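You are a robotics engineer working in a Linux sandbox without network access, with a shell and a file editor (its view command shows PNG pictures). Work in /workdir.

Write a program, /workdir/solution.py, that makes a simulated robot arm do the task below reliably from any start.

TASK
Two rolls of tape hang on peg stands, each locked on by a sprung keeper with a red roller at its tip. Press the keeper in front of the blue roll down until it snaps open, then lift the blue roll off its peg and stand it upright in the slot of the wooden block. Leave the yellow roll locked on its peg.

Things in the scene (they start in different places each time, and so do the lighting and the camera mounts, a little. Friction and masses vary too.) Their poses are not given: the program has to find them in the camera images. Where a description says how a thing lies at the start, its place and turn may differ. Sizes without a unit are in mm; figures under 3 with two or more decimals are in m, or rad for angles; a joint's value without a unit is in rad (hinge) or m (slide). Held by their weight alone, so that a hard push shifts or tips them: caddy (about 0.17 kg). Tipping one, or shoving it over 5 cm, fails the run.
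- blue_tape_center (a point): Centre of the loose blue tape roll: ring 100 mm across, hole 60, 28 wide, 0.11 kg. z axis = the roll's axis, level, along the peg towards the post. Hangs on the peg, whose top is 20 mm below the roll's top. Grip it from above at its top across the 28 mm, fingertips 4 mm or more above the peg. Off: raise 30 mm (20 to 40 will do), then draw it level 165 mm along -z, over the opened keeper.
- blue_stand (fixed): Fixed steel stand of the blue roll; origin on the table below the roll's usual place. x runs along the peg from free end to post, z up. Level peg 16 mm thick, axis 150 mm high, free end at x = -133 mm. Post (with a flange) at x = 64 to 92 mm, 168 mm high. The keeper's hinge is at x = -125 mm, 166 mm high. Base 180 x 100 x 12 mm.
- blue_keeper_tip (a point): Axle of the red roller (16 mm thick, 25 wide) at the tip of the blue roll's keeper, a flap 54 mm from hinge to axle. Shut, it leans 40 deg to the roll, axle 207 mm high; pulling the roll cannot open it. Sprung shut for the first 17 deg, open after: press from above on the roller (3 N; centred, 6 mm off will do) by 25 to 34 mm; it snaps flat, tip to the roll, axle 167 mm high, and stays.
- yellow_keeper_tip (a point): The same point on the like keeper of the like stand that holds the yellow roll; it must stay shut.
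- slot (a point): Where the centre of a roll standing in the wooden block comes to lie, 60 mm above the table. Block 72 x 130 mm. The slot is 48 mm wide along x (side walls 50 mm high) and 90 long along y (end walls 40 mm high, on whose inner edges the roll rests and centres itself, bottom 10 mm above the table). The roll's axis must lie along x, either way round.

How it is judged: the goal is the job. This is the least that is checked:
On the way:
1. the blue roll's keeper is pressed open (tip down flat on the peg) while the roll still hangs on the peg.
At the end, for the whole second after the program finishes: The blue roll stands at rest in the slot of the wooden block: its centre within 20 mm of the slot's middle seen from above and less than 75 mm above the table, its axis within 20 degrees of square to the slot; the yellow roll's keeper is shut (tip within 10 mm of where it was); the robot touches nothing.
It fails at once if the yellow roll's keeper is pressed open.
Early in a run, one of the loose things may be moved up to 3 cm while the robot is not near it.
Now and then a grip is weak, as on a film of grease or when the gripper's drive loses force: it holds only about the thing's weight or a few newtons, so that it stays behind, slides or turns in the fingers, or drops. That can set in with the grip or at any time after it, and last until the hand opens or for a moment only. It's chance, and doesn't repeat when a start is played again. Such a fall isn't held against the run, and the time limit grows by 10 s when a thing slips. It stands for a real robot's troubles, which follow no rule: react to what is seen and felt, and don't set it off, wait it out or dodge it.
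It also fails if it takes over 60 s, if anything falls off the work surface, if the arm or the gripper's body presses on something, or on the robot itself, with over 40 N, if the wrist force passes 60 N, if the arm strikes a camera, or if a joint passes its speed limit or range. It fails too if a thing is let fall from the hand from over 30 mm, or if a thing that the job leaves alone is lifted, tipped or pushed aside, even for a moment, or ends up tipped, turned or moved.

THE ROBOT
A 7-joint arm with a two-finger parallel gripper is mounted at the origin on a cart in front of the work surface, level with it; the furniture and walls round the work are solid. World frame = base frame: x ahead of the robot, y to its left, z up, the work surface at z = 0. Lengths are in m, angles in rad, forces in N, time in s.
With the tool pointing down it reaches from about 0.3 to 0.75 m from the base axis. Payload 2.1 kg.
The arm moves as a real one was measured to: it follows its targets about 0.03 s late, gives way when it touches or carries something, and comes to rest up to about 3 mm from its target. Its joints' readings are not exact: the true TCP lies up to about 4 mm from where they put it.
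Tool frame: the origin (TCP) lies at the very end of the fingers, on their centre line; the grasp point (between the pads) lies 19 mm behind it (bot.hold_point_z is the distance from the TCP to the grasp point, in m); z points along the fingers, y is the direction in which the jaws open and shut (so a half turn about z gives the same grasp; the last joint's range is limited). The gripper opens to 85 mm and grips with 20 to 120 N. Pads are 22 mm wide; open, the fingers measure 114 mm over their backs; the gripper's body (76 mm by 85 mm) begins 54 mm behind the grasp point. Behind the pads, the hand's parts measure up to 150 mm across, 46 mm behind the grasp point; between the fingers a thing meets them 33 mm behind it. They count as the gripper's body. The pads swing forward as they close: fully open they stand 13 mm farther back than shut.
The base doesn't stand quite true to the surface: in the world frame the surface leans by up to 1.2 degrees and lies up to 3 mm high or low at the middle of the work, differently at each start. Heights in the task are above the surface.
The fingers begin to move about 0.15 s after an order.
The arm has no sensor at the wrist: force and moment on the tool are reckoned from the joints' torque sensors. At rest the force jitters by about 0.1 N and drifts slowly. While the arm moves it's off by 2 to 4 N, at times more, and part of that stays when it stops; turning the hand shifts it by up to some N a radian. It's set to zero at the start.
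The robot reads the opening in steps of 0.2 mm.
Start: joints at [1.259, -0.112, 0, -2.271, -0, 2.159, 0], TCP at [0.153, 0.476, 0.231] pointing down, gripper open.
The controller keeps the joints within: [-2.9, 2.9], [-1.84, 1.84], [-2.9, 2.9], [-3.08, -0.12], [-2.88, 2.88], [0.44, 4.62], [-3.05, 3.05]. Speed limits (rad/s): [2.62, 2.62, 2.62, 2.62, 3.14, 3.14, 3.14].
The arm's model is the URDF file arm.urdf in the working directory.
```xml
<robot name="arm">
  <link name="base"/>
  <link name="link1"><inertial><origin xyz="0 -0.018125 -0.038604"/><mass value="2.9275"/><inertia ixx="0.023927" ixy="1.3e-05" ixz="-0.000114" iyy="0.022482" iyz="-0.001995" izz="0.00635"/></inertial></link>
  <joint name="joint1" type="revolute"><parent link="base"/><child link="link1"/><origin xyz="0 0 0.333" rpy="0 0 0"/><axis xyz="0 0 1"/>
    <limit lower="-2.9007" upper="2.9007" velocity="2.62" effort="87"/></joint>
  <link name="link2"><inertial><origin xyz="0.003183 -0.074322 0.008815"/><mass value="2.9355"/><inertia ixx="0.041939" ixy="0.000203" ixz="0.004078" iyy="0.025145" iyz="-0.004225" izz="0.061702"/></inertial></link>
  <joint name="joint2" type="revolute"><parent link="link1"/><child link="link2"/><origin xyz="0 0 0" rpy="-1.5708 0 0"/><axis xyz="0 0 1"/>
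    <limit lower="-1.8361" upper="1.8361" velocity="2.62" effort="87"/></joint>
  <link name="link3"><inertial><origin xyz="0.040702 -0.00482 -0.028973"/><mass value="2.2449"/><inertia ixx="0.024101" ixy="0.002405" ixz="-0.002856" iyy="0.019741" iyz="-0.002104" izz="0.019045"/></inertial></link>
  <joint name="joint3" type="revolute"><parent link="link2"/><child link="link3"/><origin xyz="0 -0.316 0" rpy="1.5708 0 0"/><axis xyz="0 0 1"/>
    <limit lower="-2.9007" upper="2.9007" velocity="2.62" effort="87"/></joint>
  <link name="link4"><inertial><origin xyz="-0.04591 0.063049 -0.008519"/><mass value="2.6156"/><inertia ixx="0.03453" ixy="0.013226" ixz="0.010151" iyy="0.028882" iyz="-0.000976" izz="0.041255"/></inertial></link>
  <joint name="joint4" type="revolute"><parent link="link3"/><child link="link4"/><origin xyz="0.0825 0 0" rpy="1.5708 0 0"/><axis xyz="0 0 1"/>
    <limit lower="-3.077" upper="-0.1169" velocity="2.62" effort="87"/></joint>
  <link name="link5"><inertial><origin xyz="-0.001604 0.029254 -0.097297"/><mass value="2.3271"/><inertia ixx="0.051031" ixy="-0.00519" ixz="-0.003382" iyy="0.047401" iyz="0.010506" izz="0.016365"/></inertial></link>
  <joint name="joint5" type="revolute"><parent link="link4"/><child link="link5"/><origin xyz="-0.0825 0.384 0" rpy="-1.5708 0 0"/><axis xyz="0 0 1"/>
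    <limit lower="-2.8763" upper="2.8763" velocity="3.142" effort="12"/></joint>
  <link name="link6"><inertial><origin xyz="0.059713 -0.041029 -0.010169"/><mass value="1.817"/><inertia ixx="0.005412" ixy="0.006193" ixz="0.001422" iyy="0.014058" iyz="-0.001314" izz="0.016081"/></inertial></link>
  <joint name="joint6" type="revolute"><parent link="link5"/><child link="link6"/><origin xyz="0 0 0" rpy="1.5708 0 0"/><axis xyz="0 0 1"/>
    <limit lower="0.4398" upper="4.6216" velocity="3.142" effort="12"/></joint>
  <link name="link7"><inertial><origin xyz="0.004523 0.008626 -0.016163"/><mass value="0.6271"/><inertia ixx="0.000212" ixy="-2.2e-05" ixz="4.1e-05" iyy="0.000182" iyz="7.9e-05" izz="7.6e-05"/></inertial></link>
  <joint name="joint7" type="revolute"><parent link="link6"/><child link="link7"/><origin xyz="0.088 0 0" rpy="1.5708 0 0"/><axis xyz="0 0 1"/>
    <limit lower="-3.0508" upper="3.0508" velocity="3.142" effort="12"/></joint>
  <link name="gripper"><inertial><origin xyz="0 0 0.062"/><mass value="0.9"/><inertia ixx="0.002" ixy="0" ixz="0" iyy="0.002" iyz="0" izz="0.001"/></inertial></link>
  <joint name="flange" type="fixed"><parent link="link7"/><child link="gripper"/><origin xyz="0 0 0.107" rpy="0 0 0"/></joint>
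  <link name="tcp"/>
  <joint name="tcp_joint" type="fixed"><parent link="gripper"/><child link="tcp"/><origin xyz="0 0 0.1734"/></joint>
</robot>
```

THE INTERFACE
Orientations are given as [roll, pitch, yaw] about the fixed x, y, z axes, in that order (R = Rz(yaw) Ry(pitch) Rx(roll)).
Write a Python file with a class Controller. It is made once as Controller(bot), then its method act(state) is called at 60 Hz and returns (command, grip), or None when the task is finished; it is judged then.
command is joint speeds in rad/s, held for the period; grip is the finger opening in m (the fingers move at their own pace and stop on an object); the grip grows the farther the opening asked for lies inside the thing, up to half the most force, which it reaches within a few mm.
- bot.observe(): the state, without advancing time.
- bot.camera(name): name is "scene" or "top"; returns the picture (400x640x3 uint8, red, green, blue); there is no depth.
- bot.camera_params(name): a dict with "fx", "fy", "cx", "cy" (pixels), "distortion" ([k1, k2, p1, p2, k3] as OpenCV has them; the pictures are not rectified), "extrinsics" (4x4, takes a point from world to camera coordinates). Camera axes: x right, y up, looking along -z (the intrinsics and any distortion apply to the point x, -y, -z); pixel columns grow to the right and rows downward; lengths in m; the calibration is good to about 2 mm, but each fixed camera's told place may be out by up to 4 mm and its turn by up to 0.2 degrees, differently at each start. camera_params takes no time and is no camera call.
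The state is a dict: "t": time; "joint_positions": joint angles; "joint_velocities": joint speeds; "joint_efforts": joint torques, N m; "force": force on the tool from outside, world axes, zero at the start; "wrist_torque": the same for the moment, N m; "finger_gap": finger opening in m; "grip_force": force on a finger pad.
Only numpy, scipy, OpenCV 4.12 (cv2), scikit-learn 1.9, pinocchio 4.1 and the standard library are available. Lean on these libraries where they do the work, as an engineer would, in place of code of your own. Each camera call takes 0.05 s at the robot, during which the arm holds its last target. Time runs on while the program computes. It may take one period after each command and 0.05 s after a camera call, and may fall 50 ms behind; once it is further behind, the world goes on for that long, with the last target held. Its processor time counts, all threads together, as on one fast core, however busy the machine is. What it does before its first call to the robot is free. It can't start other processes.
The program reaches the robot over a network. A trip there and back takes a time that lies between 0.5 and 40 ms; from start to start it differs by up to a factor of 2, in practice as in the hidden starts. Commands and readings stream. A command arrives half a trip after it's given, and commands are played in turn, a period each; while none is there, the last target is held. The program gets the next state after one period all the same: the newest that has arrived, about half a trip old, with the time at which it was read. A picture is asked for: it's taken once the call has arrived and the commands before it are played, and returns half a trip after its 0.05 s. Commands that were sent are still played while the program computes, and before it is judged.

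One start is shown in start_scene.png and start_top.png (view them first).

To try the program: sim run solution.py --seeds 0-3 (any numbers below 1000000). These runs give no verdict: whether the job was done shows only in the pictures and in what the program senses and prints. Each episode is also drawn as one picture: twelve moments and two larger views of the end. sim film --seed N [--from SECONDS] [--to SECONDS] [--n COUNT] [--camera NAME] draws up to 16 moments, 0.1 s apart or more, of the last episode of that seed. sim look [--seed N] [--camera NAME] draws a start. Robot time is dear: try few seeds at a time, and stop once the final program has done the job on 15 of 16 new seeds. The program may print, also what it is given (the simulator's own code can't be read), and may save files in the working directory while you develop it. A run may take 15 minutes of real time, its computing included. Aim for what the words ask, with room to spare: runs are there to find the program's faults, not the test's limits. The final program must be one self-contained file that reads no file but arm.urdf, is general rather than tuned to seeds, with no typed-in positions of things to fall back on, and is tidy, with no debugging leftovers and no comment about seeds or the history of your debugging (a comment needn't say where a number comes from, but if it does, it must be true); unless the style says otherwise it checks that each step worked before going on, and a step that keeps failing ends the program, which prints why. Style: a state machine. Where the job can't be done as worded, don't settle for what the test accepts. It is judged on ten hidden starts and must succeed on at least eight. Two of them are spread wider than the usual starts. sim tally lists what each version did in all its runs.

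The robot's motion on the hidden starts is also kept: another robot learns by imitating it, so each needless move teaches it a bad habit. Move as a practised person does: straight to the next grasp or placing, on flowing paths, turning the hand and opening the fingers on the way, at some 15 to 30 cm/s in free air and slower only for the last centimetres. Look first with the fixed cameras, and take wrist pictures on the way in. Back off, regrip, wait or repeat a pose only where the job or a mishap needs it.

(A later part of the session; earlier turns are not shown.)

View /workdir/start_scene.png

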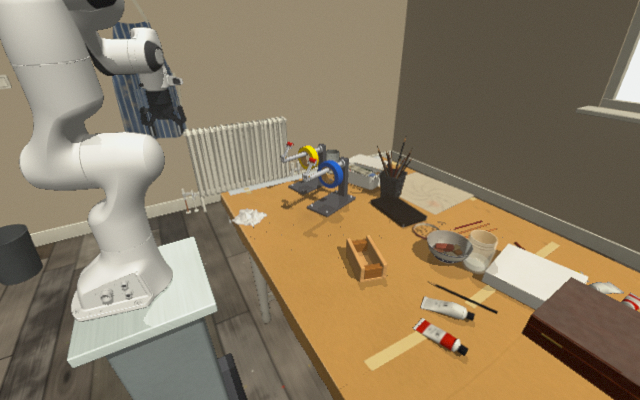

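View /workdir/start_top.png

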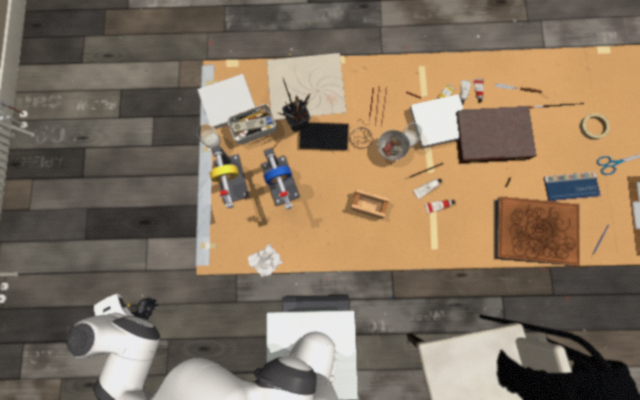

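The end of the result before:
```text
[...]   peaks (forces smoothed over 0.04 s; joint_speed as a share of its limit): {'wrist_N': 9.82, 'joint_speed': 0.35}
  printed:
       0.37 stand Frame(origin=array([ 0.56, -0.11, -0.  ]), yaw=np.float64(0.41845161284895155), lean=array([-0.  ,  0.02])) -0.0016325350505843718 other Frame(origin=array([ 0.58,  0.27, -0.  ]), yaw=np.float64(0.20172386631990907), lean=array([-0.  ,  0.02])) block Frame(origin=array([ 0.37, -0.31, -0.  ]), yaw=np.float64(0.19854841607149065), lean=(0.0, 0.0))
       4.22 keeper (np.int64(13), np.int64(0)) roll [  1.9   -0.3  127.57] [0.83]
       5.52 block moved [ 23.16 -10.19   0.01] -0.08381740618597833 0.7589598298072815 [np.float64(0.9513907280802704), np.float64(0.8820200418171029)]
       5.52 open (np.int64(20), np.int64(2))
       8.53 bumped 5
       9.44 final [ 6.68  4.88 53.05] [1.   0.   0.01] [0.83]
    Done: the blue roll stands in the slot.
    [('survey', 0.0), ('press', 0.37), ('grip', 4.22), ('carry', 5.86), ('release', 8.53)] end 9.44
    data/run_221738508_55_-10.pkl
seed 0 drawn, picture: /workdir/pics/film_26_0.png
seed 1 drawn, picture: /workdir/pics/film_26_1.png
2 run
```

View /workdir/pics/film_26_0.png

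```bash
cd /workdir; python3 -c "import matplotlib" ; cat > dev/plot.py <<'E'
import pickle,sys,glob
DBG={}
exec(''.join(open(f'dev/p_{n}.py').read() for n in('head','vision','motion')))
arm=Arm()
def load(f):
    d=pickle.load(open(f,'rb'));L=d['log']
    d['t']=np.array([l[0]['t'] for l in L]);d['F']=np.array([l[0]['force'] for l in L])
    d['q']=np.array([l[0]['joint_positions'] for l in L]);d['qt']=np.array([l[1] for l in L])
    d['p']=np.array([arm.pose(q).translation for q in d['q']]);d['pt']=np.array([arm.pose(q).translation for q in d['qt']])
    d['gap']=np.array([l[0]['finger_gap'] for l in L]);d['gf']=np.array([l[0]['grip_force'] for l in L]);d['M']=np.array([l[0]['wrist_torque'] for l in L])
    return d
def panel(t,Y,name,lo=None,hi=None,W=1800,H=240,marks=()):
    im=np.full((H,W,3),255,np.uint8);Y=np.asarray(Y).reshape(len(t),-1)
    lo=Y.min() if lo is None else lo;hi=Y.max() if hi is None else hi
    X=lambda x:(50+(x-t[0])/(t[-1]-t[0])*(W-60));Yp=lambda y:H-10-(y-lo)/(hi-lo+1e-9)*(H-20)
    for y in np.linspace(lo,hi,9): cv2.line(im,(50,int(Yp(y))),(W,int(Yp(y))),(225,)*3);cv2.putText(im,'%.1f'%y,(0,int(Yp(y))+4),0,.4,(0,0,0))
    for x in np.arange(np.ceil(t[0]*2)/2,t[-1],.5): cv2.line(im,(int(X(x)),0),(int(X(x)),H),(225,)*3);cv2.putText(im,'%.1f'%x,(int(X(x)),H-2),0,.4,(0,0,0))
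    for y,c in zip(Y.T,[(0,0,255),(0,160,0),(255,0,0),(0,0,0),(200,0,200),(0,180,180),(180,180,0)]): cv2.polylines(im,[np.c_[X(t),Yp(y)].astype(np.int32)],False,c,1,16)
    cv2.putText(im,name,(60,15),0,.5,(0,0,0));return im
if __name__=='__main__':
    out=[]
    for f in sys.argv[1:]:
        d=load(f);t=d['t']
        v=np.linalg.norm(np.gradient(d['pt'],axis=0),axis=1)*6000
        out+=[panel(t,d['F'],'F xyz '+f,-8,8),panel(t,(d['p']-d['pt'])*1e3,'p-pt',-8,8),panel(t,np.c_[d['gap']*1e3,d['gf'],v,(d['p'][:,2])*300],'gap gf v(cm/s) z*300',0,88)]
    cv2.imwrite('dev/plot.png',np.vstack(out))
E
python3 dev/plot.py data/run_*
```

View /workdir/dev/plot.png

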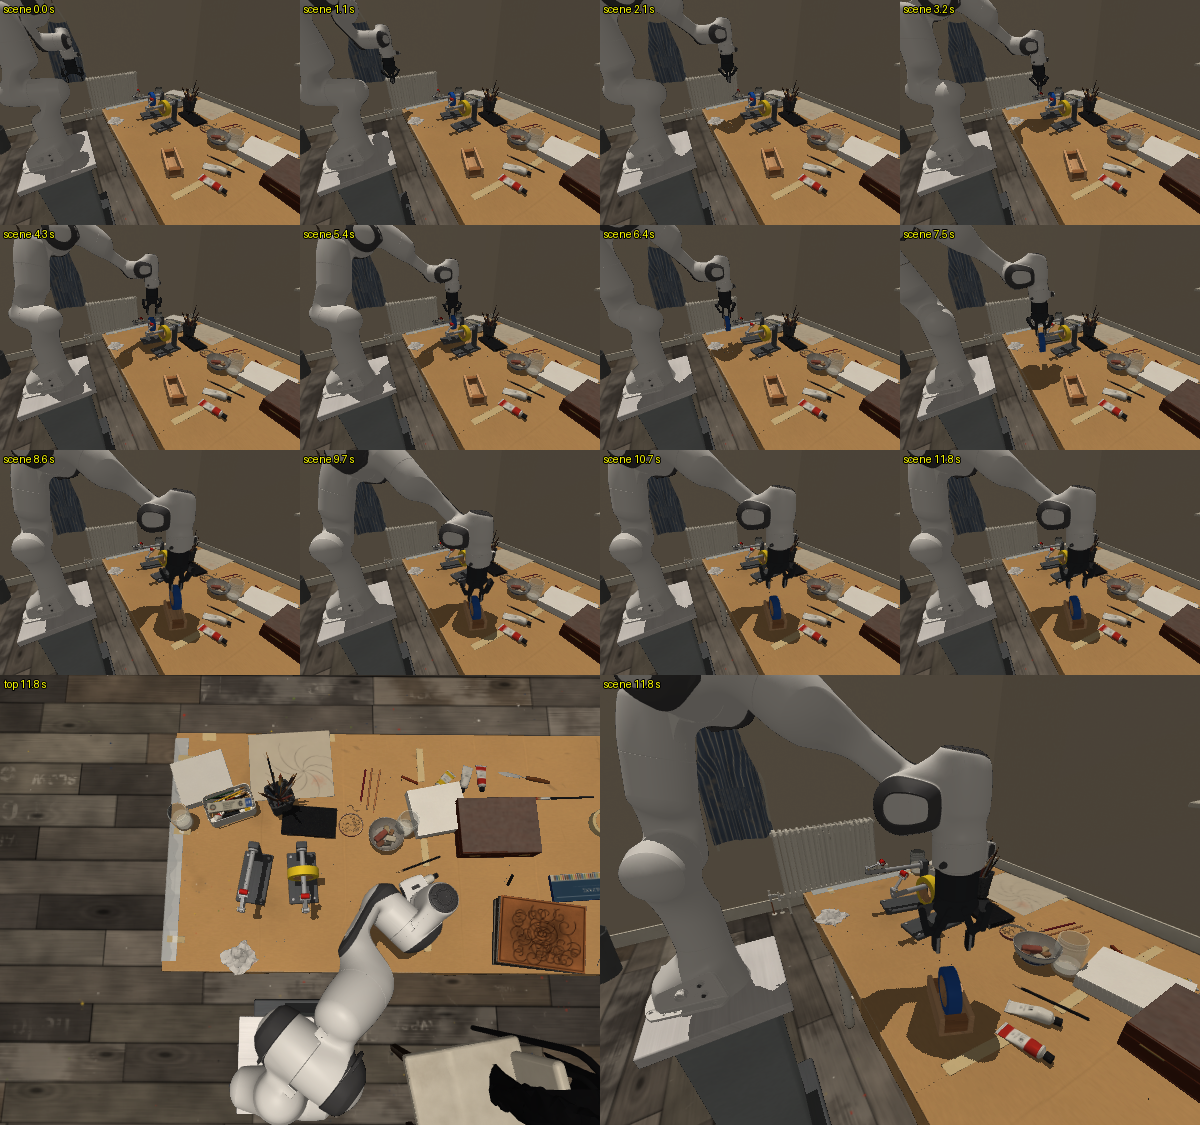

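```text
Traceback (most recent call last):
  File "<string>", line 1, in <module>
    import matplotlib
ModuleNotFoundError: No module named 'matplotlib'
```

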